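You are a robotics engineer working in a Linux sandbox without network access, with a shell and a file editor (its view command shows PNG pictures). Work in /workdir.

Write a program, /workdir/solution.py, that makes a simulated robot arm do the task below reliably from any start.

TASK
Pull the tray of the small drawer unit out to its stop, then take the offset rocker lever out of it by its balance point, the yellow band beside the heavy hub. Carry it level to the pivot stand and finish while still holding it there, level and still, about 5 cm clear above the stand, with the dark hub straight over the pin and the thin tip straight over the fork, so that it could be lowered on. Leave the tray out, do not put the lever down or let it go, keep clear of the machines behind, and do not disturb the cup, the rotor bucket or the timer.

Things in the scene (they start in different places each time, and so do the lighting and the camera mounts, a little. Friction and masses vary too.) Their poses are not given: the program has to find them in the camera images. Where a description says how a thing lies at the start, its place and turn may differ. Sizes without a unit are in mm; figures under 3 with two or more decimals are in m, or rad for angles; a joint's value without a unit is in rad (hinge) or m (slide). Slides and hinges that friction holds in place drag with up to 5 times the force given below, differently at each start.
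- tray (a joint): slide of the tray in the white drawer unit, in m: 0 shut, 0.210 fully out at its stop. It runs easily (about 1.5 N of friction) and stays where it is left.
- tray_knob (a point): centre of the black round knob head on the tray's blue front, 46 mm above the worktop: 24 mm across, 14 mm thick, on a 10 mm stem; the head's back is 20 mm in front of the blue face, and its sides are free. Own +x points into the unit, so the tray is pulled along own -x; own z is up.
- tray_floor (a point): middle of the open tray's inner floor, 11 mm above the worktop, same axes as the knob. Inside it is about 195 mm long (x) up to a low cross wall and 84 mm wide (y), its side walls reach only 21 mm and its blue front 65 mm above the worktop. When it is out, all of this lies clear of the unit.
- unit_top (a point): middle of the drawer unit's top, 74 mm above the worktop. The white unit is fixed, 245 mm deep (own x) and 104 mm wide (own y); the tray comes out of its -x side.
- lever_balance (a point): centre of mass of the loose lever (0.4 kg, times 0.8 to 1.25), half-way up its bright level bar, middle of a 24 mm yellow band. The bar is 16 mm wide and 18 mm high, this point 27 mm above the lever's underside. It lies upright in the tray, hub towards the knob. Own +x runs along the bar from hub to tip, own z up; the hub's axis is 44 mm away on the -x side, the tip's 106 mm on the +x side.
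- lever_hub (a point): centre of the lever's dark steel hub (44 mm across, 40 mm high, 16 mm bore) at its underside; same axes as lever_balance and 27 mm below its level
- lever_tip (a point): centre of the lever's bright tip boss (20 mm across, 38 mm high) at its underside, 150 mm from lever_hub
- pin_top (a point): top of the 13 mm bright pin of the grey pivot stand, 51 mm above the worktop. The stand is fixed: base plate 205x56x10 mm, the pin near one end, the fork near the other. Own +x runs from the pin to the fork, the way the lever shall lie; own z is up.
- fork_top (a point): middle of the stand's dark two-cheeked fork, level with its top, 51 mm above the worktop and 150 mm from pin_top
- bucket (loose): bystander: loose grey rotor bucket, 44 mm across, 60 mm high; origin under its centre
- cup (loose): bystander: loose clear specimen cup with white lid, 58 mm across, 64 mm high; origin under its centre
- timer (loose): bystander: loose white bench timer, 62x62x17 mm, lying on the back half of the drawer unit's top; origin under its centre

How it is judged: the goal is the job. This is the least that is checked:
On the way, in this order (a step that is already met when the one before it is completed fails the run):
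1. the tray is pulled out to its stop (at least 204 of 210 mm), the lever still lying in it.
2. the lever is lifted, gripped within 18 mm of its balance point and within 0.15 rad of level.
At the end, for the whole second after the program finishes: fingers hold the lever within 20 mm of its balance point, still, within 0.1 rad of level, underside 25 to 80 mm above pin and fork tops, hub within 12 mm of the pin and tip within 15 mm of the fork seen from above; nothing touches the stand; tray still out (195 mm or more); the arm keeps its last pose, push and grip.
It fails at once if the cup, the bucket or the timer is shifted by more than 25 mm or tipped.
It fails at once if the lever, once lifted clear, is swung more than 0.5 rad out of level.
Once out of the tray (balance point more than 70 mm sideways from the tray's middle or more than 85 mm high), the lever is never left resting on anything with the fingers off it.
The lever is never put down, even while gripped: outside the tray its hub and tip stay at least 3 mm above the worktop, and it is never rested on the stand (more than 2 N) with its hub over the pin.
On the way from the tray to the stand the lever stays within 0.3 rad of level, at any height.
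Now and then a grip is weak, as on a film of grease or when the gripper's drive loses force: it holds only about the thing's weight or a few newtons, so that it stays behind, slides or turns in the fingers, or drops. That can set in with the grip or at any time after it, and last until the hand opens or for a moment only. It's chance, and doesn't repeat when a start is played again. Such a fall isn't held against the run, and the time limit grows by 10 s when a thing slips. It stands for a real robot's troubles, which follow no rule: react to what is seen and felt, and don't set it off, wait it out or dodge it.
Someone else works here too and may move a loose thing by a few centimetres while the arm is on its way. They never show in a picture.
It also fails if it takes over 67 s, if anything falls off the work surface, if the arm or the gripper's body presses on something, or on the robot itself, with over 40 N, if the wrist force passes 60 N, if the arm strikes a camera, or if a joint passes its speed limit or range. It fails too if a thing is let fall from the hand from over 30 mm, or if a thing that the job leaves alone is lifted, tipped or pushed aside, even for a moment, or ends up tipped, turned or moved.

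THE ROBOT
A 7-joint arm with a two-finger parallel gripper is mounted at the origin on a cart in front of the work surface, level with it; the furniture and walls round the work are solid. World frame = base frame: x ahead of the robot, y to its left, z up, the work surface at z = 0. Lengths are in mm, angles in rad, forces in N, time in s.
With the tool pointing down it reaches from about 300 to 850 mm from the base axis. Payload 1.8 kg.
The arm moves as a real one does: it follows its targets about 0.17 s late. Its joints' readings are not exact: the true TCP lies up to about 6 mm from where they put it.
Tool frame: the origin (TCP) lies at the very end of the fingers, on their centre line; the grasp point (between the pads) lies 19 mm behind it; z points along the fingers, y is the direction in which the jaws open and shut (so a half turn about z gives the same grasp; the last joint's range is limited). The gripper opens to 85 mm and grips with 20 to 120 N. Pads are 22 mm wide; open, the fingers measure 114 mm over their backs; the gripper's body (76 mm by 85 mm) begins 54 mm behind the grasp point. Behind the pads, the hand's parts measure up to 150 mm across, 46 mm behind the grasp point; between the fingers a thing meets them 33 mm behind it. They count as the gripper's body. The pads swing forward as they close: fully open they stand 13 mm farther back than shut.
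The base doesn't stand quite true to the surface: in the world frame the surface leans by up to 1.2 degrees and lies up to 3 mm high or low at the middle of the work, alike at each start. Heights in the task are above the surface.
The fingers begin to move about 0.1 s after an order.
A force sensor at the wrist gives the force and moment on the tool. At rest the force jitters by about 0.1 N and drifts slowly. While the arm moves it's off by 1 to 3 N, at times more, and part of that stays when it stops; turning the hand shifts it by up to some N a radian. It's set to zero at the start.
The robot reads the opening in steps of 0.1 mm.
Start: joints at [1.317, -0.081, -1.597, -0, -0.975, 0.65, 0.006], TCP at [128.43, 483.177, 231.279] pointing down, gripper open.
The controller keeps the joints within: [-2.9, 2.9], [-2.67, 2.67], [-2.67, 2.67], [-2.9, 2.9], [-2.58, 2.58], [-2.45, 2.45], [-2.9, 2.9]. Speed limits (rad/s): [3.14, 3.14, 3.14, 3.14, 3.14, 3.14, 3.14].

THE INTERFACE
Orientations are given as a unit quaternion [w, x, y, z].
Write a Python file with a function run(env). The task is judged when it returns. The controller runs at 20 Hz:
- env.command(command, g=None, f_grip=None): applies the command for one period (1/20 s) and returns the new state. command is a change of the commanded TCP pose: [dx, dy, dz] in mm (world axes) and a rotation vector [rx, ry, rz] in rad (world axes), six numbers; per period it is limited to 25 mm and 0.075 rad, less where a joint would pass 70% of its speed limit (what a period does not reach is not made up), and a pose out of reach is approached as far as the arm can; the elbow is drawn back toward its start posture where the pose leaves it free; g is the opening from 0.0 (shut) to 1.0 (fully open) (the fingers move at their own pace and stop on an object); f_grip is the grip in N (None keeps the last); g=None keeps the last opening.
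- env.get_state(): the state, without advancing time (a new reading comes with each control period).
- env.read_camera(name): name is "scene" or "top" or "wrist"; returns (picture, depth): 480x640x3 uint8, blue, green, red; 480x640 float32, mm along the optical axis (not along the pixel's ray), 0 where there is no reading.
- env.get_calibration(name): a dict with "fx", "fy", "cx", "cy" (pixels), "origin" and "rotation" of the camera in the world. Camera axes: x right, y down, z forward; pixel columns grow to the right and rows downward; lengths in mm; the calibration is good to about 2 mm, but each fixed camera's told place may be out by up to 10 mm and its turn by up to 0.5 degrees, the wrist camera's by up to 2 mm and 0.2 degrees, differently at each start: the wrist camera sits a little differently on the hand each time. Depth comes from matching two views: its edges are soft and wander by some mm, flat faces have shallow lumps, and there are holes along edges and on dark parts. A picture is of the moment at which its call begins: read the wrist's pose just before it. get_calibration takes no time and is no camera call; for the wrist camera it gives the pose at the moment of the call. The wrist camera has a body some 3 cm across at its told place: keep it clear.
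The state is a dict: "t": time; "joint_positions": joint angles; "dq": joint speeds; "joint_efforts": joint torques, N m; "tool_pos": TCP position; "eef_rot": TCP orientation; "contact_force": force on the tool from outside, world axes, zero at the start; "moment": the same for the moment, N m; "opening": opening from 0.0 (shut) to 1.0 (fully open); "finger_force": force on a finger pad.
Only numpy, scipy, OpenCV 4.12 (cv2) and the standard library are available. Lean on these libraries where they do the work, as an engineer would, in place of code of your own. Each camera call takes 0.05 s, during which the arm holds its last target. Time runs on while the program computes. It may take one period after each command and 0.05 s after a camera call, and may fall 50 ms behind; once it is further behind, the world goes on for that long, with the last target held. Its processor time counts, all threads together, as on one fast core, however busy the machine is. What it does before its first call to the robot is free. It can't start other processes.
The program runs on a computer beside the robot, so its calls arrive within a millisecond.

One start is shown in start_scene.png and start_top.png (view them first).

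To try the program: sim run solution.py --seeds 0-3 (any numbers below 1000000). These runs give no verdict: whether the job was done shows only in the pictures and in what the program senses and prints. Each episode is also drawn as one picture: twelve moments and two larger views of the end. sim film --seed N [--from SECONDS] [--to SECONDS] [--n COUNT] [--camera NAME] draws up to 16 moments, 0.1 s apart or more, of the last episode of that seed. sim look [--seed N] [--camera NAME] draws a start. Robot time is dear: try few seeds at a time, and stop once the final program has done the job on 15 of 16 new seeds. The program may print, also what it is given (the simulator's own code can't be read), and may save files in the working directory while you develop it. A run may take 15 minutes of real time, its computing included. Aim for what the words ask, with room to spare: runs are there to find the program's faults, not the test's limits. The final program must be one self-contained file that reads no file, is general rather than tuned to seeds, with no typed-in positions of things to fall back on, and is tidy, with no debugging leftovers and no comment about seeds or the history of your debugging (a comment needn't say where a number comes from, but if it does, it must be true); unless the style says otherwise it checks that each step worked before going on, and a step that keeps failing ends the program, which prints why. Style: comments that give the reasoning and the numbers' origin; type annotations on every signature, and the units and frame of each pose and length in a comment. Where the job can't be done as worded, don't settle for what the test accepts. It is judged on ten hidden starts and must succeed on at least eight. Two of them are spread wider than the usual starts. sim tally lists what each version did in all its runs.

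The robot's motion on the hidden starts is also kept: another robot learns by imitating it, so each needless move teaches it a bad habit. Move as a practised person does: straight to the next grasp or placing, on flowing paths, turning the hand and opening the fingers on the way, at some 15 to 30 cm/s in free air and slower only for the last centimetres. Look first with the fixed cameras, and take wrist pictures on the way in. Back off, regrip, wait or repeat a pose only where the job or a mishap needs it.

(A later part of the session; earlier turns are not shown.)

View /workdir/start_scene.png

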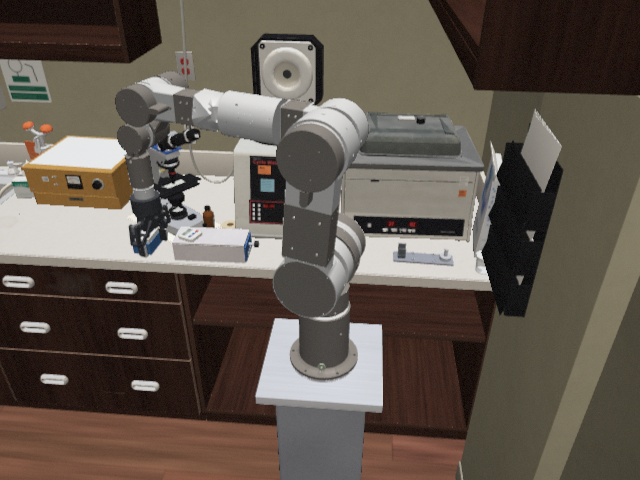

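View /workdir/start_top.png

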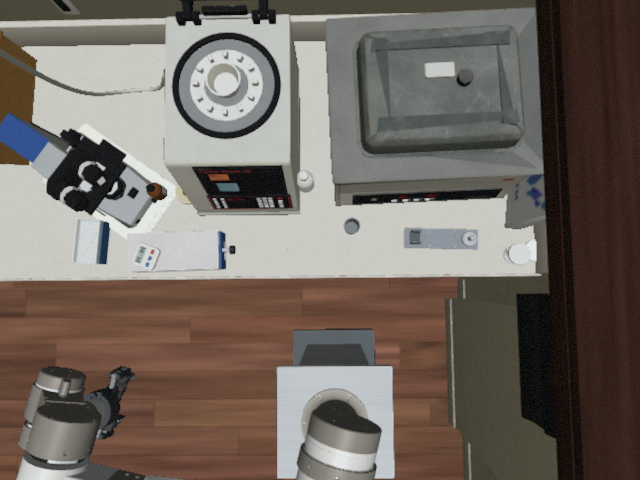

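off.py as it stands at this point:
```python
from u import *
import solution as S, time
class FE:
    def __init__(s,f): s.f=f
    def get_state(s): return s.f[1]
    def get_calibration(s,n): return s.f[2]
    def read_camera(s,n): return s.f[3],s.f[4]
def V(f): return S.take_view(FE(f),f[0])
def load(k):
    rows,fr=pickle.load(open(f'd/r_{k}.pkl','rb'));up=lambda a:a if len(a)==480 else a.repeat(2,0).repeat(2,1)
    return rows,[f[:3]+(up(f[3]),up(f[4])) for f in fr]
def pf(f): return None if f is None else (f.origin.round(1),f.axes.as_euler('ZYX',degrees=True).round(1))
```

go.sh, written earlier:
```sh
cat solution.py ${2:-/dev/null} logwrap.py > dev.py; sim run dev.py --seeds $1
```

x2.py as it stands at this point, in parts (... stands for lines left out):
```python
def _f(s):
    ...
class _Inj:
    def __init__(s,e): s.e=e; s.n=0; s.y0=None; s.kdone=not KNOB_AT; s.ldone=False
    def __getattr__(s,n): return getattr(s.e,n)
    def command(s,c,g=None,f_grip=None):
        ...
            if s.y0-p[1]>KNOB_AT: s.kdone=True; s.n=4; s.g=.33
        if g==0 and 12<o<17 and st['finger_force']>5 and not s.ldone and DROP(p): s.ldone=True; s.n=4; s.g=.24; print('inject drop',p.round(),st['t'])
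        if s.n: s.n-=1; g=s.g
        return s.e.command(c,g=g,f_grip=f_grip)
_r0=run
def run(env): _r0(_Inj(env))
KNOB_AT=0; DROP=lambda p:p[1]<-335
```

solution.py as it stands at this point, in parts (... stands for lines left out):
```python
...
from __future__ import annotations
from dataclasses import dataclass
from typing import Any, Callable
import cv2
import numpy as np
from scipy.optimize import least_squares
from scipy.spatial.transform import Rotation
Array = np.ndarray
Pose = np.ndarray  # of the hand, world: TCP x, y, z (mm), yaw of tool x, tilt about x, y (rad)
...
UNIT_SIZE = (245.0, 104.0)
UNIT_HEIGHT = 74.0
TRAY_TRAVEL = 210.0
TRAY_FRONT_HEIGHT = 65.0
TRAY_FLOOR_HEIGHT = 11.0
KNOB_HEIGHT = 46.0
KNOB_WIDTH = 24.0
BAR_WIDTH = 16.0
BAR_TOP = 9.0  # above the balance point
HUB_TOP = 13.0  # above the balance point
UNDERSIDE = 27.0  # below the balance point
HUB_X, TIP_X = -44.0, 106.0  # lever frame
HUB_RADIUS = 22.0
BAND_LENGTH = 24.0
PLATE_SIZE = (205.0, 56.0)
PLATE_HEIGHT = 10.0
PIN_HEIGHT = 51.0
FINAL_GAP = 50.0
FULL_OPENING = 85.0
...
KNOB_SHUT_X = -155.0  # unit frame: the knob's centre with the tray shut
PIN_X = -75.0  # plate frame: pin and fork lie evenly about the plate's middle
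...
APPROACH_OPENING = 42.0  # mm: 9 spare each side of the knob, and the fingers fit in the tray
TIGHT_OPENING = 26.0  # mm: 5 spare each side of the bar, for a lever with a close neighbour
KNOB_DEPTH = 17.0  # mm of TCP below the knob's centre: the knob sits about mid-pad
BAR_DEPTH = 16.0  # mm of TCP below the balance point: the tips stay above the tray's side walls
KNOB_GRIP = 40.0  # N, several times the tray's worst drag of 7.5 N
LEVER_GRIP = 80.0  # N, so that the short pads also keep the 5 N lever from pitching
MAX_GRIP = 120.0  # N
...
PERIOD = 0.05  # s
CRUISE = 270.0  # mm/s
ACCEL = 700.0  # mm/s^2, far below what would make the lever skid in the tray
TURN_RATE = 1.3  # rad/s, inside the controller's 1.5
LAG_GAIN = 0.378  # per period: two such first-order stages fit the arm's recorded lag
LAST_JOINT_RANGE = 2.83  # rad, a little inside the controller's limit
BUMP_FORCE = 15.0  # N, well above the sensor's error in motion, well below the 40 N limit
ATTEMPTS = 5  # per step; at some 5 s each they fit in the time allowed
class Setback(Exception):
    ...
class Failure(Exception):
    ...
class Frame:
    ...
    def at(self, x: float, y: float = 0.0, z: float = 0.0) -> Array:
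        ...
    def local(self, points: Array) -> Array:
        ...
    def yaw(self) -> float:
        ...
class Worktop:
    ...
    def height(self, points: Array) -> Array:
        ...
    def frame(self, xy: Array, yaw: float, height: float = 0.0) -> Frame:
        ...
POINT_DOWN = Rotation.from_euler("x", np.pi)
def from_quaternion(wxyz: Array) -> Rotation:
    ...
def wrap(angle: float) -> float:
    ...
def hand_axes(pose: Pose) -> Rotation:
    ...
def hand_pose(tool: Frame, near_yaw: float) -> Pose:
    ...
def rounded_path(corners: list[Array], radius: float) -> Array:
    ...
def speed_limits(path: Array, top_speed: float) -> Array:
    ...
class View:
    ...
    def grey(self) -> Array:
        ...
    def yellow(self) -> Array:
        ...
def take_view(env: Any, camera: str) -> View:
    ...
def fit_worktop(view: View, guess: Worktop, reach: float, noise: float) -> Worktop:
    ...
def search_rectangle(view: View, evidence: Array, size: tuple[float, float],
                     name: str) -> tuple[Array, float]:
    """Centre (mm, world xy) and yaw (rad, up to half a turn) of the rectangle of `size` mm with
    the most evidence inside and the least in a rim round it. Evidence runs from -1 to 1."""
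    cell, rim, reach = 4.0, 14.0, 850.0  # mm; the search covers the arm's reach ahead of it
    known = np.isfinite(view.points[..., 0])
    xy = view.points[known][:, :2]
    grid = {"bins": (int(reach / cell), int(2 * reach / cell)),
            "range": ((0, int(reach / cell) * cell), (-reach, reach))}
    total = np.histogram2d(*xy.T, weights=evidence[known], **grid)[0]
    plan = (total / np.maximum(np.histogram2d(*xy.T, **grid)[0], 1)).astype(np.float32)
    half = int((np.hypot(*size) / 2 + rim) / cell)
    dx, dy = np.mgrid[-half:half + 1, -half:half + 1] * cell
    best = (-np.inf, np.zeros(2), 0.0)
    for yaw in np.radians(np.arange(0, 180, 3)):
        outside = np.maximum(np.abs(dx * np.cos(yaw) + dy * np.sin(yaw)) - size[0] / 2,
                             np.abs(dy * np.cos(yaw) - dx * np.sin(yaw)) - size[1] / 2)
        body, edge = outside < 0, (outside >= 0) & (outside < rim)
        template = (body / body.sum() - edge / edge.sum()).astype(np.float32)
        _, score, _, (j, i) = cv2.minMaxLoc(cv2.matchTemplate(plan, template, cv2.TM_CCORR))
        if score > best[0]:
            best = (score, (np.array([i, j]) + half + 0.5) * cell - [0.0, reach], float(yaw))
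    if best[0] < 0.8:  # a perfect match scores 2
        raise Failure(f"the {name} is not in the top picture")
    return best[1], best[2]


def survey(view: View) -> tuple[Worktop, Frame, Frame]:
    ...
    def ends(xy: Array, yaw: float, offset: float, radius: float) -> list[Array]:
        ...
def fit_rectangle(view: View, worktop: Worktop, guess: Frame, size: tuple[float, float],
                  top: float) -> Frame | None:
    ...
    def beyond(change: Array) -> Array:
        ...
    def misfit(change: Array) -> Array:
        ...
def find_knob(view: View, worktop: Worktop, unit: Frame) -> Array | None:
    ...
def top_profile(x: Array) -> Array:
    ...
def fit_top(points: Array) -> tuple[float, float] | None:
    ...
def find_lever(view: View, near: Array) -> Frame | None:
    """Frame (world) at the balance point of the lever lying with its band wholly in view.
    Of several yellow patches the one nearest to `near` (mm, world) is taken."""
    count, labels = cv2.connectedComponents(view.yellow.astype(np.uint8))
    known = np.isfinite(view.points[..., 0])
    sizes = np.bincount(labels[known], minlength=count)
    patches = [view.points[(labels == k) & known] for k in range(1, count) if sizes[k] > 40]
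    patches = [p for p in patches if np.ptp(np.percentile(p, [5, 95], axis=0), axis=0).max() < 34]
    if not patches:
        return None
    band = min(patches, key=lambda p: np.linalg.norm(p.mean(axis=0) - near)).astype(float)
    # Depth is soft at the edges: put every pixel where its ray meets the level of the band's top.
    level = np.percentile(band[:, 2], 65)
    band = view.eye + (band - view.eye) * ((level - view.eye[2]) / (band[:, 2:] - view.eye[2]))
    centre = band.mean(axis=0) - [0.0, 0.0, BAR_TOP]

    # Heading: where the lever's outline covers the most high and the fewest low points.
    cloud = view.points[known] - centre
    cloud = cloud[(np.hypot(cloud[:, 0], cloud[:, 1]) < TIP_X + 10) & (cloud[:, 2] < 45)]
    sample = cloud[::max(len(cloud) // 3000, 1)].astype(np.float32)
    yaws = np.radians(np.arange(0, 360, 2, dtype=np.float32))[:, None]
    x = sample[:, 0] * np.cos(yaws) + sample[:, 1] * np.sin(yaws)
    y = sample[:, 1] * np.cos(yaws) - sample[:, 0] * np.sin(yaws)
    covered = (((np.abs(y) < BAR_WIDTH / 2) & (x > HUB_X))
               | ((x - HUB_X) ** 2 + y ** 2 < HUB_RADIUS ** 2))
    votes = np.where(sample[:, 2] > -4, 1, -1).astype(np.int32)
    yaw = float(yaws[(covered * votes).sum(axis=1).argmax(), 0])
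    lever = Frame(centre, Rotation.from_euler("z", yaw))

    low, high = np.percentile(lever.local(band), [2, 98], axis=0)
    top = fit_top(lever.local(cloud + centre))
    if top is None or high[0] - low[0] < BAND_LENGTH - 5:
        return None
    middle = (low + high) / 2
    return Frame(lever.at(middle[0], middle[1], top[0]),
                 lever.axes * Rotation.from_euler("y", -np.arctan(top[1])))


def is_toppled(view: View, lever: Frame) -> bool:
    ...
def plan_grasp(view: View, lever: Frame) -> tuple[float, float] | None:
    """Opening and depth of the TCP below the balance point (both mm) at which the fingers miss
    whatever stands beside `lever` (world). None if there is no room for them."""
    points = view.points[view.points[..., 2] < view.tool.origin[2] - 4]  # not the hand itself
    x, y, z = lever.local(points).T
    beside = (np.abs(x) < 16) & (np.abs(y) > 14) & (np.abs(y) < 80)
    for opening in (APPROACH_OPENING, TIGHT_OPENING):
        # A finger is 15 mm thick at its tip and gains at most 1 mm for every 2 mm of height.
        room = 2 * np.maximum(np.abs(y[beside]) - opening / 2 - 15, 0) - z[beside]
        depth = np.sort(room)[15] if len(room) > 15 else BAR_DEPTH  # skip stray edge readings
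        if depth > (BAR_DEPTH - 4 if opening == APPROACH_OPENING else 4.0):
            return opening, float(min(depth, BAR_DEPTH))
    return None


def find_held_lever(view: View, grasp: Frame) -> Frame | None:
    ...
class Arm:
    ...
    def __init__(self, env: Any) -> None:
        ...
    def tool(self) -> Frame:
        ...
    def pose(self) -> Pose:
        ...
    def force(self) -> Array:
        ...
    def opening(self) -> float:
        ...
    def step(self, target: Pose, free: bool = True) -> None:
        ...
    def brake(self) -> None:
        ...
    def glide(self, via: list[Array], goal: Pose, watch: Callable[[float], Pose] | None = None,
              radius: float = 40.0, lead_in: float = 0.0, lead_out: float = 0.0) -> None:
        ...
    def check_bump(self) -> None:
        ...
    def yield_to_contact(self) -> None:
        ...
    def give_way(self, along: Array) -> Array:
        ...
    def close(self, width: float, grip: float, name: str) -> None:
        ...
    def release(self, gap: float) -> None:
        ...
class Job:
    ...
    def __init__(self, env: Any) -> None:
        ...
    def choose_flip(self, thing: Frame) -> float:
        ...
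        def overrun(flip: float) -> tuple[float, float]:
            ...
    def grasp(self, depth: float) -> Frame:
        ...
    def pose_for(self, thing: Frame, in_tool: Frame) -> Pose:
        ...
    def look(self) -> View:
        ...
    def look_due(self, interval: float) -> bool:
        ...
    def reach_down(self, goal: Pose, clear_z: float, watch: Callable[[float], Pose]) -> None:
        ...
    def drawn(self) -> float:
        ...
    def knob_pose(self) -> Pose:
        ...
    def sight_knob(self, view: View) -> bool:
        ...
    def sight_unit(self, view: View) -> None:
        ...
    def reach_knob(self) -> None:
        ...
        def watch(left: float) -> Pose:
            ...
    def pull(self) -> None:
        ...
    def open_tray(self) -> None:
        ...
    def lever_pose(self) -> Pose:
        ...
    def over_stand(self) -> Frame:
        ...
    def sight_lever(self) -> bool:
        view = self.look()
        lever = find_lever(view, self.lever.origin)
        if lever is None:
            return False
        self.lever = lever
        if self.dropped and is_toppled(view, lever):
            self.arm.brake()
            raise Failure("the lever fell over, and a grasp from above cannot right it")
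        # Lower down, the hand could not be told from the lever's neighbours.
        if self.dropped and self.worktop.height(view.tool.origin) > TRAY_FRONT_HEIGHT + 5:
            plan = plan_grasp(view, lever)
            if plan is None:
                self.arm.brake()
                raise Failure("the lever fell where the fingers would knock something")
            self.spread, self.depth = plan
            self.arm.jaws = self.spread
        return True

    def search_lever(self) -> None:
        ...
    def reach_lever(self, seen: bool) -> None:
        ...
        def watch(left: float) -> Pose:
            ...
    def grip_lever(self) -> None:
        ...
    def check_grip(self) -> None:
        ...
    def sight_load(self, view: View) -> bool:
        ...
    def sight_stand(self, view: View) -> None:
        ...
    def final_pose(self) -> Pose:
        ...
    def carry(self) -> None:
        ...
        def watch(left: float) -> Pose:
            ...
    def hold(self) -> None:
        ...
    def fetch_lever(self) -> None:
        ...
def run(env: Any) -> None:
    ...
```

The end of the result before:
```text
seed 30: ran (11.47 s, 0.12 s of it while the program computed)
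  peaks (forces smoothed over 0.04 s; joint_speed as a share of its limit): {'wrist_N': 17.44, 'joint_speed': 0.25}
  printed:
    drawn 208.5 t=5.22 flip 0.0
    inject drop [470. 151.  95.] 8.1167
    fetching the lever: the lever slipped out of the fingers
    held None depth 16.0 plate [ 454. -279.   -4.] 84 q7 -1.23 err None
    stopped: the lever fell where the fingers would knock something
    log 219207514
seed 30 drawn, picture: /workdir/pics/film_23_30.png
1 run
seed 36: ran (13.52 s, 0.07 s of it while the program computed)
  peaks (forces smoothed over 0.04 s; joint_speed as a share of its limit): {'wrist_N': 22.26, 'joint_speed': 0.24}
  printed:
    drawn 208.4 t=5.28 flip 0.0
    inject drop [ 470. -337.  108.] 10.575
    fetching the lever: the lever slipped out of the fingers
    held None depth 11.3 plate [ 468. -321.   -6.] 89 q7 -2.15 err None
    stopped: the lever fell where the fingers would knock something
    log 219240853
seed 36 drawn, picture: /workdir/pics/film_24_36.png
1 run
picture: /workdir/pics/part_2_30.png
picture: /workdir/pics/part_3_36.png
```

```bash
cd /workdir; cat > t8.py <<'E'
from off import *
import sys
ims=[]
for k in sys.argv[1:]:
  rows,fr=load(k)
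  for i in range(len(fr)-4,len(fr)):
    v=V(fr[i]);L=S.find_lever(v,v.tool.origin);print(i,v.tool.origin.round(),pf(L),L and (S.plan_grasp(v,L),S.is_toppled(v,L)));ims.append(v.colour)
cv2.imwrite('pics/a.png',cv2.resize(np.vstack([np.hstack(ims[i:i+4]) for i in range(0,len(ims),4)]),None,fx=1.5,fy=1.5))
E
python3 t8.py 219207514 219240853
```

View /workdir/pics/a.png

View /workdir/pics/film_23_30.png

```text
19 [462.  48. 109.] (array([462.9, 151. ,  39. ]), array([88. , -1.1,  0. ])) ((42.0, 16.0), np.False_)
20 [462.  72. 102.] (array([463.2, 151.8,  39. ]), array([88. , -0.8,  0. ])) ((42.0, 16.0), np.False_)
21 [459. 108.  90.] (array([463.1, 152.4,  39. ]), array([88. , -0.8, -0. ])) ((42.0, 16.0), np.False_)
22 [460. 139.  75.] (array([463.3, 152.5,  39. ]), array([86. , -0.7,  0. ])) (None, np.False_)
26 [ 469. -353.  109.] (array([ 484. , -333.8,   60.4]), array([96. ,  6.8,  0. ])) ((42.0, 16.0), np.False_)
27 [ 473. -350.  103.] (array([ 484.1, -333.7,   60.4]), array([94.,  7., -0.])) ((42.0, 16.0), np.False_)
28 [ 481. -338.   88.] (array([ 484.5, -333.3,   60.4]), array([96. ,  6.7,  0. ])) ((26.0, 11.290029038087276), np.False_)
29 [ 484. -335.   72.] (array([ 484.5, -332.7,   60.3]), array([96. ,  6.7,  0. ])) (None, np.False_)
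```

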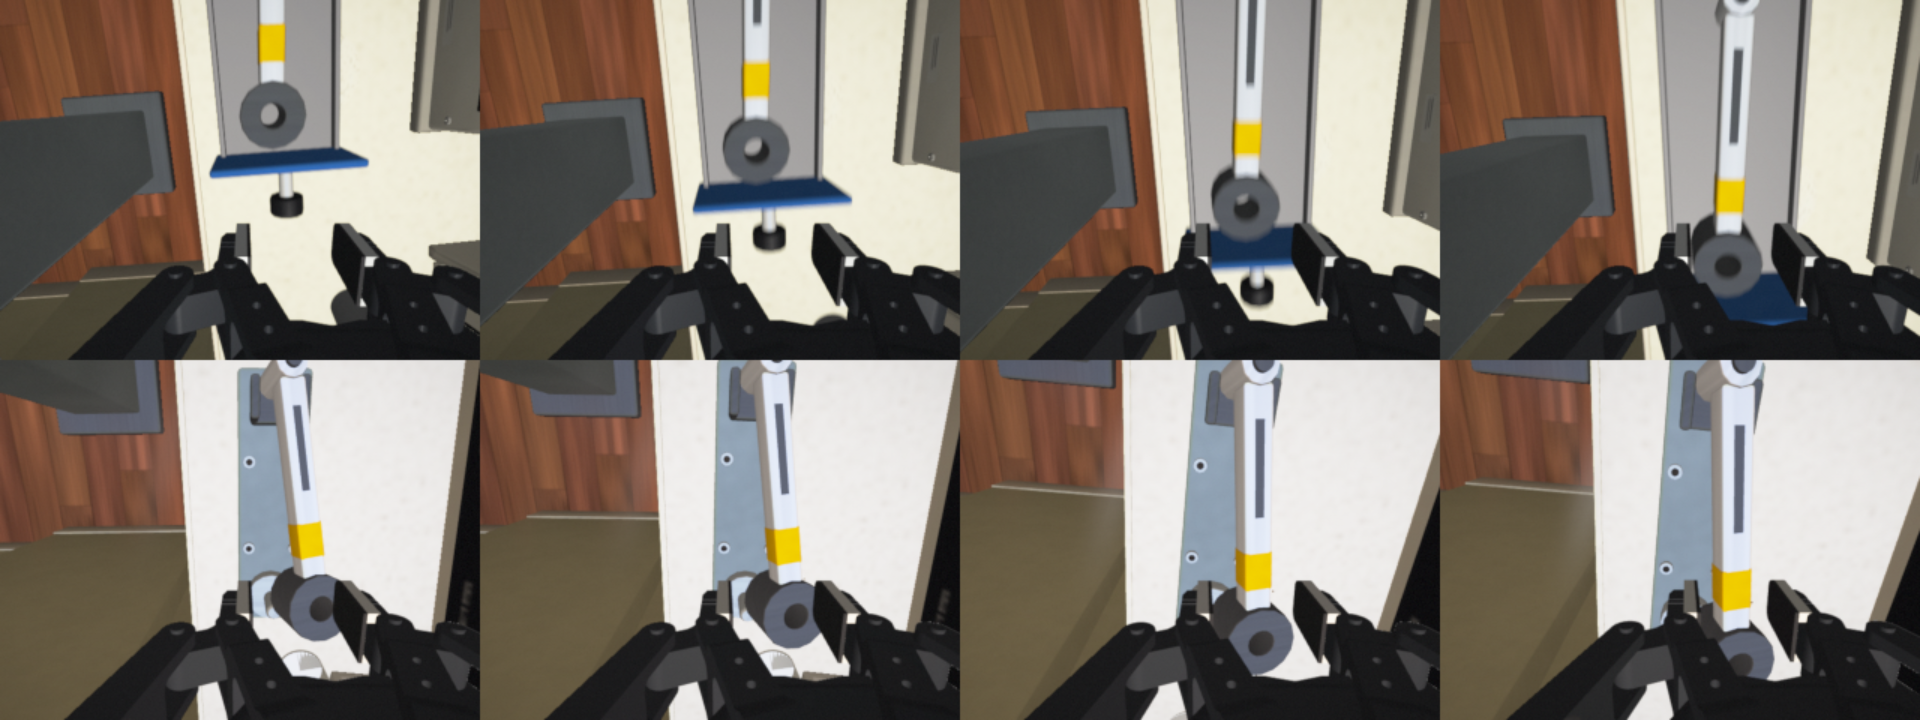

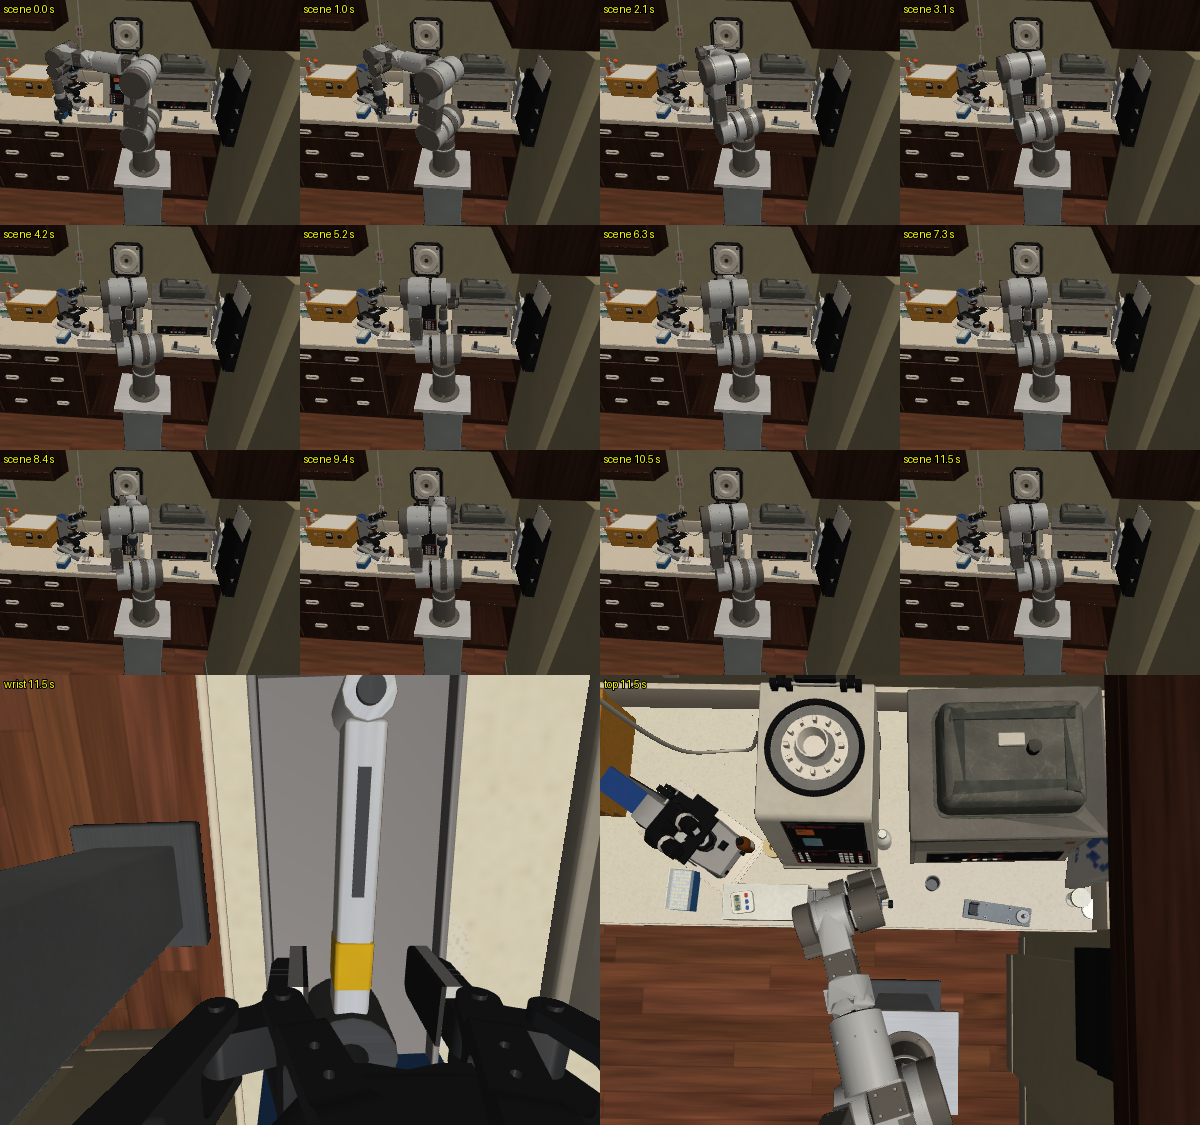

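```bash
cd /workdir; python3 - <<'E'
s=open('solution.py').read()
def rep(a,b):
    global s
    assert s.count(a)==1,a
    s=s.replace(a,b)
rep('''    points = view.points[view.points[..., 2] < view.tool.origin[2] - 4]  # not the hand itself
    x, y, z = lever.local(points).T
''','''    known = np.isfinite(view.points[..., 0])
    in_tool = view.tool.local(np.nan_to_num(view.points).reshape(-1, 3)).reshape(view.points.shape)
    hand = known & (in_tool[..., 2] < 4) & (np.abs(in_tool[..., :2]) < [45, 80]).all(axis=2)
    # The hand's soft outline reads as things in mid-air, so a border round it goes too.
    hand = cv2.dilate(hand.astype(np.uint8), np.ones((13, 13), np.uint8)) > 0
    x, y, z = lever.local(view.points[known & ~hand]).T
''')
rep('''        # Lower down, the hand could not be told from the lever's neighbours.
        if self.dropped and self.worktop.height(view.tool.origin) > TRAY_FRONT_HEIGHT + 5:''','''        # Lower down, the hand hides the lever's neighbours or cannot be told from them.
        if self.dropped and lever.local(view.tool.origin)[2] > 40:''')
open('solution.py','w').write(s)
E
sed -i 's/len(fr)-4/len(fr)-8/' t8.py; python3 t8.py 219207514 219240853 218953001
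(cat dbg.py inj.py; echo "KNOB_AT=0; DROP=lambda p:p[2]>100 and p[1]<140") > x2.py; sh go.sh 30 x2.py
(cat dbg.py inj.py; echo "KNOB_AT=0; DROP=lambda p:p[1]<-335") > x2.py; sh go.sh 36 x2.py; sim film --seed 30 --from 8.2 --to 13 --n 16 --camera wrist;  sim film --seed 36 --from 10.6 --to 15.1 --n 16 --camera wrist
```

```text
15 [468. 152.  85.] (array([469.1, 152.1, 101.8]), array([88. , -0.7,  0. ])) ((42.0, 16.0), False)
16 [472. 115. 117.] (array([466.9, 146.4,  72.7]), array([84. , 16.9,  0. ])) ((42.0, 16.0), np.False_)
17 [463.  41. 110.] (array([462.8, 150. ,  39. ]), array([88. , -1.1, -0. ])) ((42.0, 16.0), np.False_)
18 [462.  41. 109.] (array([463.2, 150.1,  39. ]), array([88. , -1.1,  0. ])) ((42.0, 16.0), np.False_)
19 [462.  48. 109.] (array([462.9, 151. ,  39. ]), array([88. , -1.1,  0. ])) ((42.0, 16.0), np.False_)
20 [462.  72. 102.] (array([463.2, 151.8,  39. ]), array([88. , -0.8,  0. ])) ((42.0, 16.0), np.False_)
21 [459. 108.  90.] (array([463.1, 152.4,  39. ]), array([88. , -0.8, -0. ])) ((42.0, 16.0), np.False_)
22 [460. 139.  75.] (array([463.3, 152.5,  39. ]), array([86. , -0.7,  0. ])) ((42.0, 16.0), np.False_)
22 [ 469. -301.  109.] (array([ 469.9, -299.6,  121.3]), array([90. , -0.9,  0. ])) ((42.0, 16.0), False)
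23 [ 469. -333.  108.] (array([ 470.3, -331.6,  120.5]), array([90. , -0.7,  0. ])) ((42.0, 16.0), False)
24 [ 470. -348.  110.] (array([ 469.6, -345.2,   94.8]), array([88. , -0.6,  0. ])) ((42.0, 16.0), np.False_)
25 [ 469. -353.  109.] (array([ 483.9, -333.7,   60.4]), array([94. ,  7.1,  0. ])) ((42.0, 16.0), np.False_)
26 [ 469. -353.  109.] (array([ 484. , -333.8,   60.4]), array([96. ,  6.8,  0. ])) ((42.0, 16.0), np.False_)
27 [ 473. -350.  103.] (array([ 484.1, -333.7,   60.4]), array([94.,  7., -0.])) ((42.0, 16.0), np.False_)
28 [ 481. -338.   88.] (array([ 484.5, -333.3,   60.4]), array([96. ,  6.7,  0. ])) ((42.0, 16.0), np.False_)
29 [ 484. -335.   72.] (array([ 484.5, -332.7,   60.3]), array([96. ,  6.7,  0. ])) ((42.0, 16.0), np.False_)
14 [459. 191.  25.] (array([459.1, 191.4,  40.9]), array([90. , -0.4,  0. ])) ((42.0, 16.0), False)
15 [455. 191.  27.] (array([455.1, 191.6,  43.2]), array([90. , -0.5,  0. ])) ((42.0, 16.0), False)
16 [458. 191.  86.] (array([458.1, 192.2, 102.4]), array([92. , -0.6,  0. ])) ((42.0, 16.0), False)
17 [469. 153. 116.] (array([468.4, 153.5, 132.4]), array([92. , -0.7, -0. ])) ((42.0, 16.0), False)
18 [477.  72. 114.] (array([476.7,  72.8, 129.5]), array([94. , -0.4,  0. ])) ((42.0, 16.0), False)
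19 [482.  -8. 110.] (array([481.7,  -7. , 125.8]), array([96. , -0.5,  0. ])) ((42.0, 16.0), False)
20 [496. -87. 110.] (array([493.5, -85.4,  92.3]), array([100. ,  -0.6,  -0. ])) ((42.0, 16.0), np.False_)
21 [ 515. -204.  135.] (array([541. , -84.8,  15.7]), array([112. ,   4.7,  -0. ])) (None, np.True_)
seed 30: ran (17.51 s, 0.16 s of it while the program computed)
  peaks (forces smoothed over 0.04 s; joint_speed as a share of its limit): {'wrist_N': 18.18, 'joint_speed': 0.4}
  printed:
    drawn 208.7 t=5.31 flip 0.0
    inject drop [468. 135. 112.] 8.4083
    fetching the lever: the lever slipped out of the fingers
    held (array([ -3.8,  -0.1, -13.9]), array([ 0.   ,  0.005, -3.142])) depth 14.0 plate [ 447. -280.   -4.] 82 q7 -2.03 err [-0.953 -0.704  0.54  -0.002 -0.     0.002]
    done: the lever is held over the stand
    log 219361673
seed 30 drawn, picture: /workdir/pics/film_25_30.png
1 run
seed 36: ran (15.66 s, 0.11 s of it while the program computed)
  peaks (forces smoothed over 0.04 s; joint_speed as a share of its limit): {'wrist_N': 22.75, 'joint_speed': 0.24}
  printed:
    drawn 208.7 t=5.31 flip 0.0
    inject drop [ 470. -337.  104.] 10.6083
    fetching the lever: the lever slipped out of the fingers
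    held (array([ -3.2,   1.7, -15.6]), array([ 0.   , -0.01 , -3.142])) depth 16.0 plate [ 468. -321.   -6.] 89 q7 -2.19 err [ 0.33  -0.322  0.638  0.005 -0.001 -0.   ]
    done: the lever is held over the stand
    log 219406479
seed 36 drawn, picture: /workdir/pics/film_26_36.png
1 run
picture: /workdir/pics/part_4_30.png
picture: /workdir/pics/part_5_36.png
```

View /workdir/pics/part_4_30.png

View /workdir/pics/part_5_36.png

```bash
cd /workdir; awk 'length>100{print FILENAME": "FNR": "length}' solution.py; sed -n '/^class Arm/,$p' solution.py
```

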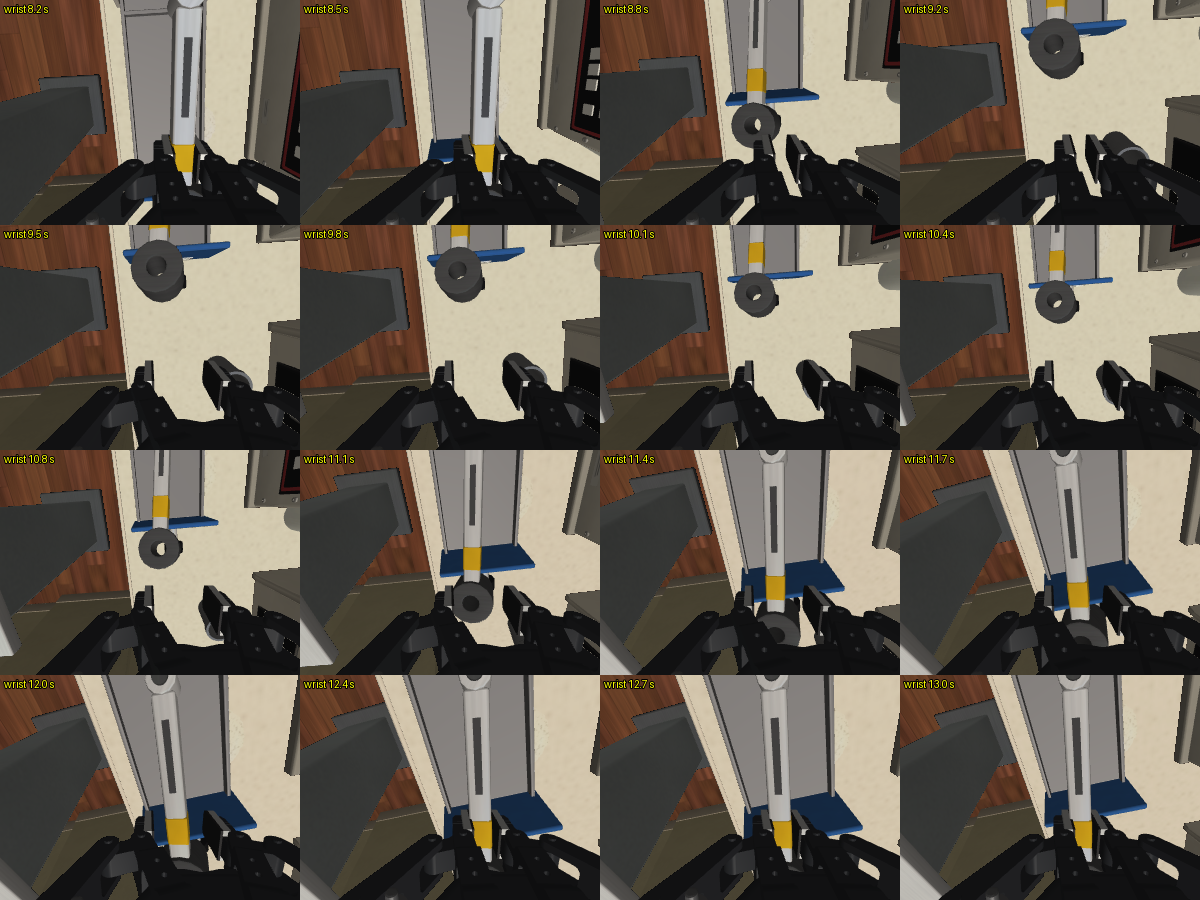

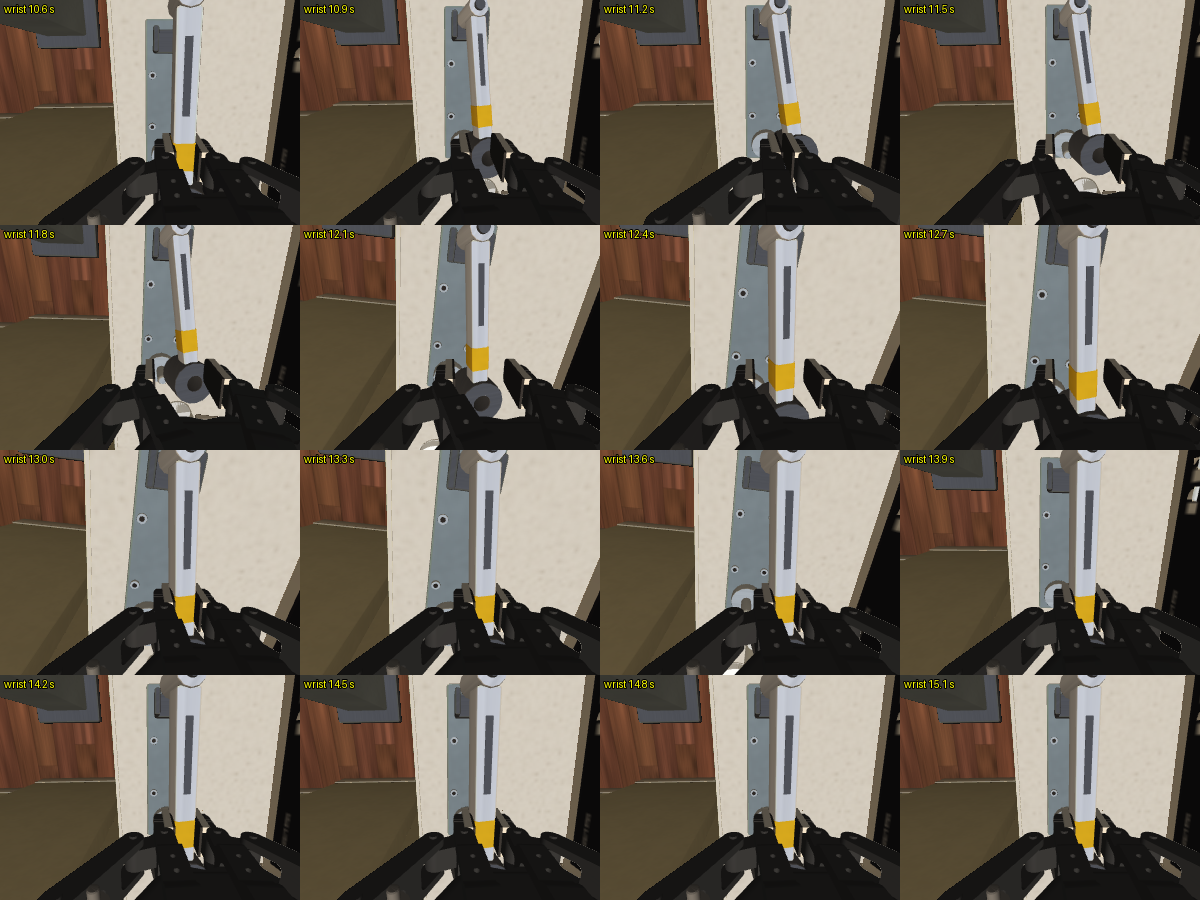

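```text
solution.py: 868: 101
class Arm:
    """Absolute pose control on top of the controller's relative commands."""

    def __init__(self, env: Any) -> None:
        self.env = env
        self.state = env.get_state()
        self.target: Pose = hand_pose(self.tool, 0.0)  # where the hand was last told to be
        self.sent: Pose = self.target.copy()  # estimate of the controller's commanded pose
        self.lagged = [self.target.copy(), self.target.copy()]  # the lag model's two stages
        self.velocity = np.zeros(3)  # of the target, mm/s, world
        self.unloaded = self.force  # the drifting force reading out of contact, N, world
        self.jaws = FULL_OPENING  # ordered opening, mm
        self.grip = KNOB_GRIP  # ordered grip, N

    @property
    def tool(self) -> Frame:
        return Frame(np.asarray(self.state["tool_pos"], float),
                     from_quaternion(self.state["eef_rot"]))

    @property
    def pose(self) -> Pose:
        return hand_pose(self.tool, self.target[3])

    @property
    def force(self) -> Array:
        """Force on the tool, N, world."""
        return np.asarray(self.state["contact_force"], float)

    @property
    def opening(self) -> float:
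        """Gap between the pads, mm."""
        return float(self.state["opening"]) * FULL_OPENING

    def step(self, target: Pose, free: bool = True) -> None:
        """Command one period. The commanded pose cannot be read, so while the hand is `free` of
        contact its estimate is trimmed by how far the arm strays from the lag model."""
        change = target - self.sent
        change /= max(1.0, np.linalg.norm(change[:3]) / 24.0, np.linalg.norm(change[3:]) / 0.072)
        before, self.sent = self.sent, self.sent + change
        turn = (hand_axes(self.sent) * hand_axes(before).inv()).as_rotvec()
        then = self.state["t"]
        self.state = self.env.command(np.r_[change[:3], turn], g=self.jaws / FULL_OPENING,
                                      f_grip=self.grip)
        self.velocity = (target[:3] - self.target[:3]) / PERIOD
        self.target = target.copy()
        held = max(round((self.state["t"] - then) / PERIOD) - 1, 0)  # periods spent on pictures
        for order in [before] * held + [self.sent]:
            self.lagged[0] += LAG_GAIN * (order - self.lagged[0])
            self.lagged[1] += LAG_GAIN * (self.lagged[0] - self.lagged[1])
        if free:
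            self.unloaded = self.unloaded + 0.05 * (self.force - self.unloaded)
            trim = 0.1 * (self.pose - self.lagged[1])
            for estimate in (self.sent, *self.lagged):
                estimate += trim

    def brake(self) -> None:
        """Come to rest from whatever speed the hand has."""
        while (speed := float(np.linalg.norm(self.velocity))) > 2 * ACCEL * PERIOD:
            move = self.velocity * (1 - 2 * ACCEL * PERIOD / speed) * PERIOD
            self.step(self.target + np.r_[move, 0.0, 0.0, 0.0])

    def glide(self, via: list[Array], goal: Pose, watch: Callable[[float], Pose] | None = None,
              radius: float = 40.0, lead_in: float = 0.0, lead_out: float = 0.0) -> None:
        """Flow past the points `via` (mm, world) to `goal`, corners rounded by `radius` mm.
        Returns with the lagging hand a few mm short, so that the next action overlaps the rest.

        `watch(mm left)` is called every period and returns the goal as now known; the path is
        shifted smoothly to follow it. The hand turns only between the first `lead_in` and the
        last `lead_out` mm, and does not enter the latter before it has caught up with the goal.
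        """
        start, planned = self.target.copy(), goal.copy()
        path = rounded_path([start[:3], *via, goal[:3]], radius)
        length = len(path) - 1.0
        lead_in = min(lead_in, length / 2)
        turning = max(length - lead_in - lead_out, length / 4)
        turn = max(float(np.linalg.norm(goal[3:] - start[3:])), 1e-6)
        limits = speed_limits(path, min(CRUISE, TURN_RATE * turning / (1.5 * turn)))
        marks = np.arange(len(path))
        shift, done, speed = np.zeros(6), 0.0, 0.0
        deadline = self.state["t"] + 3.0 + 1.5 * np.sum(1 / limits)
        while True:
            if watch is not None:
                goal = watch(length - done)
            behind = goal - planned - shift
            off = max(np.linalg.norm(behind[:3]), 100 * np.linalg.norm(behind[3:]))  # mm
            if done >= length and off < 1.0 and np.linalg.norm(self.pose[:3] - goal[:3]) < 4.0:
                return
            shift += behind * min(0.35, 5.0 / max(off, 1e-6))
            allowed = np.interp(done + speed * PERIOD / 2, marks, limits)
            if off > 4.0 and lead_out > 0:
                room = max(length - lead_out - done, 0.0)
                allowed = min(allowed, np.sqrt(2 * ACCEL * room))
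            speed = min(speed + ACCEL * PERIOD, allowed)
            done = min(done + speed * PERIOD, length)
            u = np.clip((done - lead_in) / turning, 0.0, 1.0)
            angles = start[3:] + (planned[3:] - start[3:]) * u * u * (3 - 2 * u)
            place = [np.interp(done, marks, path[:, k]) for k in range(3)]
            self.step(np.r_[place, angles] + shift)
            self.check_bump()
            if self.state["t"] > deadline:
                self.yield_to_contact()
                raise Setback("the arm does not reach its goal")

    def check_bump(self) -> None:
        """Stop on a contact. A push along the motion is one the hand is already leaving."""
        load = self.force - self.unloaded
        heading = self.velocity / max(float(np.linalg.norm(self.velocity)), 5.0)
        if np.linalg.norm(load - heading * max(load @ heading, 0.0)) > BUMP_FORCE:
            self.yield_to_contact()
            raise Setback("the hand bumped into something")

    def yield_to_contact(self) -> None:
        """Take the load off by ordering the hand to where it is."""
        here = self.pose
        for _ in range(3):
            self.step(here, free=False)

    def give_way(self, along: Array) -> Array:
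        """Change of pose that eases the contact force, except in the direction `along` (world).
        The first 3 N may be the sensor's error and are let be."""
        load = self.force - self.unloaded
        load -= along * (load @ along)
        shift = np.clip(0.04 * (load - np.clip(load, -3.0, 3.0)), -0.6, 0.6)  # mm
        return np.r_[shift, 0.0, 0.0, 0.0]

    def close(self, width: float, grip: float, name: str) -> None:
        """Grip a thing `width` mm wide with `grip` N, letting it centre the hand."""
        self.jaws, self.grip = 0.0, grip
        start = self.opening
        for _ in range(25):
            before = self.opening
            self.step(self.target + self.give_way(np.zeros(3)), free=False)
            if abs(self.opening - before) < 0.5 and before < start - 2:
                break
        if abs(self.opening - width) > 3.5:  # the reading is about 1.6 mm short under load
            raise Setback(f"the fingers stopped at {self.opening:.1f} mm, not on the {name}")
        if self.state["finger_force"] < 0.3 * grip:
            raise Setback(f"the fingers hardly press on the {name}")

    def release(self, gap: float) -> None:
        """Open to `gap` mm, returning a period before the fingers get there."""
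        self.jaws = gap
        for _ in range(20):
            if self.opening > gap - 8:
                return
            self.step(self.target, free=False)


# -------------------------------------------------------------------------------------- job

class Job:
    """What is known of the scene, and the steps of the task."""

    def __init__(self, env: Any) -> None:
        self.env = env
        self.worktop, self.unit, self.plate = survey(take_view(env, "top"))
        self.arm = Arm(env)
        self.last_look = -np.inf  # s
        self.knob = np.array([KNOB_SHUT_X, 0.0])  # mm, unit frame
        self.lever = self.unit  # world, where it lies; first guessed once the tray is out
        self.spread = APPROACH_OPENING  # mm between the pads on the way to the lever
        self.depth = BAR_DEPTH  # mm of TCP below the balance point
        self.held: Frame | None = None  # the lever in the tool frame, while it is gripped
        self.dropped = False  # the lever has fallen, so it may lie any way and beside anything
        self.stand_seen = False  # by the wrist camera
        self.flip = self.choose_flip(self.unit)

    def choose_flip(self, thing: Frame) -> float:
        """0 or pi (rad): the turn of the hand against a thing's x axis. The smaller turn is taken,
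        unless it would run the last joint out of range at the thing or over the stand."""
        def overrun(flip: float) -> tuple[float, float]:
            first = wrap(thing.yaw + flip - self.arm.target[3])
            second = first + wrap(self.plate.yaw - thing.yaw)
            # Pointing down, the last joint follows the base's swing less the hand's yaw.
            here = np.arctan2(self.arm.target[1], self.arm.target[0])
            joint = [self.arm.state["joint_positions"][6] + np.arctan2(p[1], p[0]) - here - turn
                     for p, turn in ((thing.origin, first), (self.over_stand().origin, second))]
            return max(np.abs(joint).max() - LAST_JOINT_RANGE, 0.0), abs(first)
        return min((0.0, np.pi), key=overrun)

    def grasp(self, depth: float) -> Frame:
        """A thing's frame in the tool frame when gripped `depth` mm behind the TCP."""
        return Frame(np.array([0.0, 0.0, -depth]),
                     (Rotation.from_euler("z", self.flip) * POINT_DOWN).inv())

    def pose_for(self, thing: Frame, in_tool: Frame) -> Pose:
        """The hand pose at which `in_tool` (tool frame) coincides with `thing` (world)."""
        axes = thing.axes * in_tool.axes.inv()
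        return hand_pose(Frame(thing.origin - axes.apply(in_tool.origin), axes), self.arm.target[3])

    def look(self) -> View:
        self.last_look = self.arm.state["t"]
        return take_view(self.env, "wrist")

    def look_due(self, interval: float) -> bool:
        """Whether the last picture is `interval` s old. Each one halts the target for a period."""
        return self.arm.state["t"] - self.last_look > interval - PERIOD / 2

    def reach_down(self, goal: Pose, clear_z: float, watch: Callable[[float], Pose]) -> None:
        """Go to a grasp from above, crossing at world z `clear_z` (mm) or higher."""
        here = self.arm.target[:3]
        via = [np.r_[goal[:2], clear_z]]
        rise = max(clear_z - here[2], 0.0)
        if rise > 10:
            via.insert(0, np.r_[here[:2], clear_z])
        self.arm.glide(via, goal, watch, lead_in=rise, lead_out=45.0)

    # The tray.

    @property
    def drawn(self) -> float:
        """How far the tray is out, mm."""
        return KNOB_SHUT_X - self.knob[0]

    def knob_pose(self) -> Pose:
        knob = self.worktop.frame(self.unit.at(*self.knob)[:2], self.unit.yaw, KNOB_HEIGHT)
        return self.pose_for(knob, self.grasp(KNOB_DEPTH))

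    def sight_knob(self, view: View) -> bool:
        knob = find_knob(view, self.worktop, self.unit)
        if knob is not None:
            self.knob = knob
        return knob is not None

    def sight_unit(self, view: View) -> None:
        self.worktop = fit_worktop(view, self.worktop, reach=25.0, noise=2.0)
        unit = fit_rectangle(view, self.worktop, self.unit, UNIT_SIZE, UNIT_HEIGHT)
        if unit is not None:
            # Most of the top camera's error is common to both things, so the stand moves along.
            self.plate.origin += unit.origin - self.unit.origin
            self.unit = unit

    def reach_knob(self) -> None:
        """Bring the open fingers down round the knob, measuring unit and knob on the way."""
        seen = False

        def watch(left: float) -> Pose:
            nonlocal seen
            if (35 if seen else 0) < left < 200 and self.look_due(0.2):
                view = self.look()
                if self.drawn < 20:  # further out, the unit is beyond the picture
                    self.sight_unit(view)
                seen = self.sight_knob(view) or seen
            if left < 25 and not seen:
                raise Setback("the knob is not in the wrist pictures")
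            return self.knob_pose()

        self.arm.jaws = APPROACH_OPENING
        goal = self.knob_pose()
        self.reach_down(goal, goal[2] + 85.0, watch)

    def pull(self) -> None:
        """Draw the gripped knob along the slide until the stop is felt."""
        arm = self.arm
        out = self.unit.axes.apply([-1.0, 0.0, 0.0])
        start, origin = arm.target.copy(), arm.tool.origin
        to_go = TRAY_TRAVEL - self.drawn
        drag: list[float] = []
        ordered, speed = 0.0, 0.0
        while ordered < to_go + 20:  # the margin covers the arm's give and some slip in the pads
            # Slow down to a creep that the lagging arm has reached before it meets the stop.
            speed = min(speed + 0.6 * ACCEL * PERIOD, 200.0, 22.0 + 3.5 * max(to_go - ordered, 0))
            ordered += speed * PERIOD
            start += arm.give_way(out)
            arm.step(start + np.r_[ordered * out, 0.0, 0.0, 0.0], free=False)
            if arm.opening < KNOB_WIDTH - 6:
                raise Setback("the knob slipped out of the fingers")
            short = to_go - float((arm.tool.origin - origin) @ out)
            self.knob[0] = KNOB_SHUT_X - TRAY_TRAVEL + max(short, 0.0)
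            resistance = float((arm.unloaded - arm.force) @ out)
            if short > 6:
                drag.append(resistance)
                if resistance > 25.0:
                    arm.yield_to_contact()
                    raise Setback(f"the tray jams {short:.0f} mm short of its stop")
            elif resistance > np.median(drag[-8:] or [5.0]) + 5.0:
                arm.step(start + np.r_[(to_go - short) * out, 0.0, 0.0, 0.0], free=False)
                arm.velocity = np.zeros(3)
                return
        raise Setback("the tray's stop was not felt")

    def open_tray(self) -> None:
        in_line = False  # the knob is seen straight ahead of the fingers, as after a slip
        for _ in range(ATTEMPTS):
            stop_felt = False
            try:
                if in_line:
                    self.arm.glide([], self.knob_pose())
                else:
                    self.reach_knob()
                self.arm.close(KNOB_WIDTH, KNOB_GRIP, "knob")
                self.pull()
                stop_felt = True
            except Setback as setback:
                print(f"opening the tray: {setback}")
                self.arm.brake()
            self.arm.release(APPROACH_OPENING)
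            seen = self.sight_knob(self.look())
            # The reading is good to about 2 mm; without the felt stop it must leave less doubt.
            if (seen or stop_felt) and self.drawn > TRAY_TRAVEL - (4.5 if stop_felt else 3.0):
                return
            offset = self.unit.axes.apply(self.knob_pose()[:3] - self.arm.tool.origin, inverse=True)
            in_line = seen and np.abs(offset[1:]).max() < 6
        raise Failure(f"the tray is only {self.drawn:.0f} mm out after {ATTEMPTS} tries")

    # The lever.

    def lever_pose(self) -> Pose:
        return self.pose_for(self.lever, self.grasp(self.depth))

    def over_stand(self) -> Frame:
        """Where the lever's balance point shall end, world."""
        origin = self.plate.at(PIN_X - HUB_X, 0.0, PIN_HEIGHT + FINAL_GAP + UNDERSIDE)
        return Frame(origin, self.plate.axes)

    def sight_lever(self) -> bool:
        view = self.look()
        lever = find_lever(view, self.lever.origin)
        if lever is None:
            return False
        self.lever = lever
        if self.dropped and is_toppled(view, lever):
            self.arm.brake()
            raise Failure("the lever fell over, and a grasp from above cannot right it")
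        # Lower down, the hand hides the lever's neighbours or cannot be told from them.
        if self.dropped and lever.local(view.tool.origin)[2] > 40:
            plan = plan_grasp(view, lever)
            if plan is None:
                self.arm.brake()
                raise Failure("the lever fell where the fingers would knock something")
            self.spread, self.depth = plan
            self.arm.jaws = self.spread
        return True

    def search_lever(self) -> None:
        """Find the lever after a mishap: from here if possible, else from higher up."""
        for height in (150.0, 280.0):  # mm, of the TCP
            if self.sight_lever():
                return
            # Back the hand off until the wrist camera, not the fingers, is over the spot.
            spot = self.worktop.frame(self.lever.origin[:2], self.arm.target[3], height)
            goal = hand_pose(Frame(spot.at(-45.0), spot.axes * POINT_DOWN), self.arm.target[3])
            self.arm.glide([np.r_[self.arm.target[:2], goal[2]]], goal)
        if not self.sight_lever():
            raise Failure("the lever is nowhere to be seen")

    def reach_lever(self, seen: bool) -> None:
        """Bring the open fingers round the yellow band, watching it all the way in, since
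        someone may move the lever. `seen`: its place is measured, not just guessed."""
        def watch(left: float) -> Pose:
            nonlocal seen
            in_sight = seen or self.worktop.height(self.arm.tool.origin) > 55
            if left > 6 and in_sight and self.look_due(0.2):
                before = self.lever.origin
                seen = self.sight_lever() or seen
                if left < 35 and np.linalg.norm(self.lever.origin - before) > 8:
                    raise Setback("the lever moved under the hand")
            if left < 35 and not seen:
                raise Setback("the lever is not in the wrist pictures")
            return self.lever_pose()

        goal = self.lever_pose()
        x, y, _ = self.lever.local(self.arm.target[:3])
        astride = -10 < x < 30 and abs(y) < 7 and abs(goal[3] - self.arm.target[3]) < 0.25
        if seen and astride:
            self.arm.glide([], goal, watch)
        else:
            clear = self.worktop.frame(goal[:2], 0.0, TRAY_FRONT_HEIGHT + 18.0).origin[2]
            self.reach_down(goal, max(clear, goal[2] + 55.0), watch)

    def grip_lever(self) -> None:
        self.arm.close(BAR_WIDTH, LEVER_GRIP, "lever's bar")
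        held = find_held_lever(self.look(), self.grasp(self.depth))
        if held is None or abs(held.origin[0]) > 7:
            raise Setback("the grip is not on the band")
        self.held = held

    def check_grip(self) -> None:
        """Note where the lever is; give it up as lost once the fingers close past its width."""
        if self.arm.opening < BAR_WIDTH - 6:
            self.held, self.dropped = None, True
            raise Setback("the lever slipped out of the fingers")
        self.lever = Frame(self.arm.tool.at(*self.held.origin), self.arm.tool.axes * self.held.axes)

    def sight_load(self, view: View) -> bool:
        """Measure the lever in the hand and squeeze harder if it has slid. True if it sits fast."""
        held = find_held_lever(view, self.grasp(self.depth))
        if held is None or held.origin[2] > BAR_TOP:  # below the fingertips it is already falling
            return False
        slid = (np.linalg.norm(held.origin - self.held.origin) > 1.2
                or (held.axes * self.held.axes.inv()).magnitude() > 0.015)
        if slid:
            self.held, self.arm.grip = held, MAX_GRIP
        return not slid

    def sight_stand(self, view: View) -> None:
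        self.worktop = fit_worktop(view, self.worktop, reach=15.0, noise=2.0)
        plate = fit_rectangle(view, self.worktop, self.plate, PLATE_SIZE, PLATE_HEIGHT)
        if plate is not None:
            self.plate, self.stand_seen = plate, True

    def final_pose(self) -> Pose:
        """The hand pose that puts the lever over the stand, however it sits in the fingers."""
        return self.pose_for(self.over_stand(), self.held)

    def carry(self) -> None:
        """Lift the lever straight up, then bring it level to the stand at its final height,
        which clears the tray's front, the bucket and the cup by over 3 cm."""
        def watch(left: float) -> Pose:
            self.check_grip()
            if self.look_due(0.25 if left < 150 else 0.35):
                view = self.look()
                self.sight_load(view)
                if left < 130:
                    self.sight_stand(view)
            return self.final_pose()

        self.check_grip()
        rise = self.worktop.height(self.over_stand().origin) - self.worktop.height(self.lever.origin)
        via = [self.arm.target[:3] + self.unit.axes.apply([0.0, 0.0, rise])] if rise > 10 else []
        # The hub may lie right behind the tray's front, so the bend starts only above that.
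        self.arm.glide(via, self.final_pose(), watch, radius=28.0, lead_in=max(rise, 0.0))

    def hold(self) -> None:
        """Let the arm come to rest; confirm that the lever sits fast and is over the stand."""
        for _ in range(12):
            for _ in range(5):
                self.arm.step(self.arm.target)
                self.check_grip()
            view = self.look()
            fast = self.sight_load(view)
            self.sight_stand(view)
            error = self.final_pose() - self.arm.pose
            if np.linalg.norm(error[:3]) > 3.0 or np.linalg.norm(error[3:]) > 0.02:
                self.arm.glide([], self.final_pose())
            elif fast and self.stand_seen and np.abs(self.arm.state["dq"]).max() < 0.02:
                return
        raise Failure("the lever does not come to rest over the stand" if self.stand_seen
                      else "the stand is not in the wrist pictures")

    def fetch_lever(self) -> None:
        # First guess: the lever mid-tray, which puts its band about 110 mm behind the knob.
        guess = self.unit.at(self.knob[0] + 110.0)
        self.lever = self.worktop.frame(guess[:2], self.unit.yaw, TRAY_FLOOR_HEIGHT + UNDERSIDE)
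        for attempt in range(ATTEMPTS):
            try:
                if self.held is None:
                    if attempt > 0:
                        self.arm.release(self.spread)
                        self.search_lever()
                        self.flip = self.choose_flip(self.lever)
                    self.reach_lever(seen=attempt > 0)
                    self.grip_lever()
                self.carry()
                self.hold()
                return
            except Setback as setback:
                print(f"fetching the lever: {setback}")
                self.arm.brake()
        raise Failure(f"the lever is not over the stand after {ATTEMPTS} tries")


def run(env: Any) -> None:
    cv2.setNumThreads(1)  # the processor time of all threads counts
    try:
        job = Job(env)
        job.open_tray()
        job.fetch_lever()
        print("done: the lever is held over the stand")
    except Failure as failure:
        print(f"stopped: {failure}")
```

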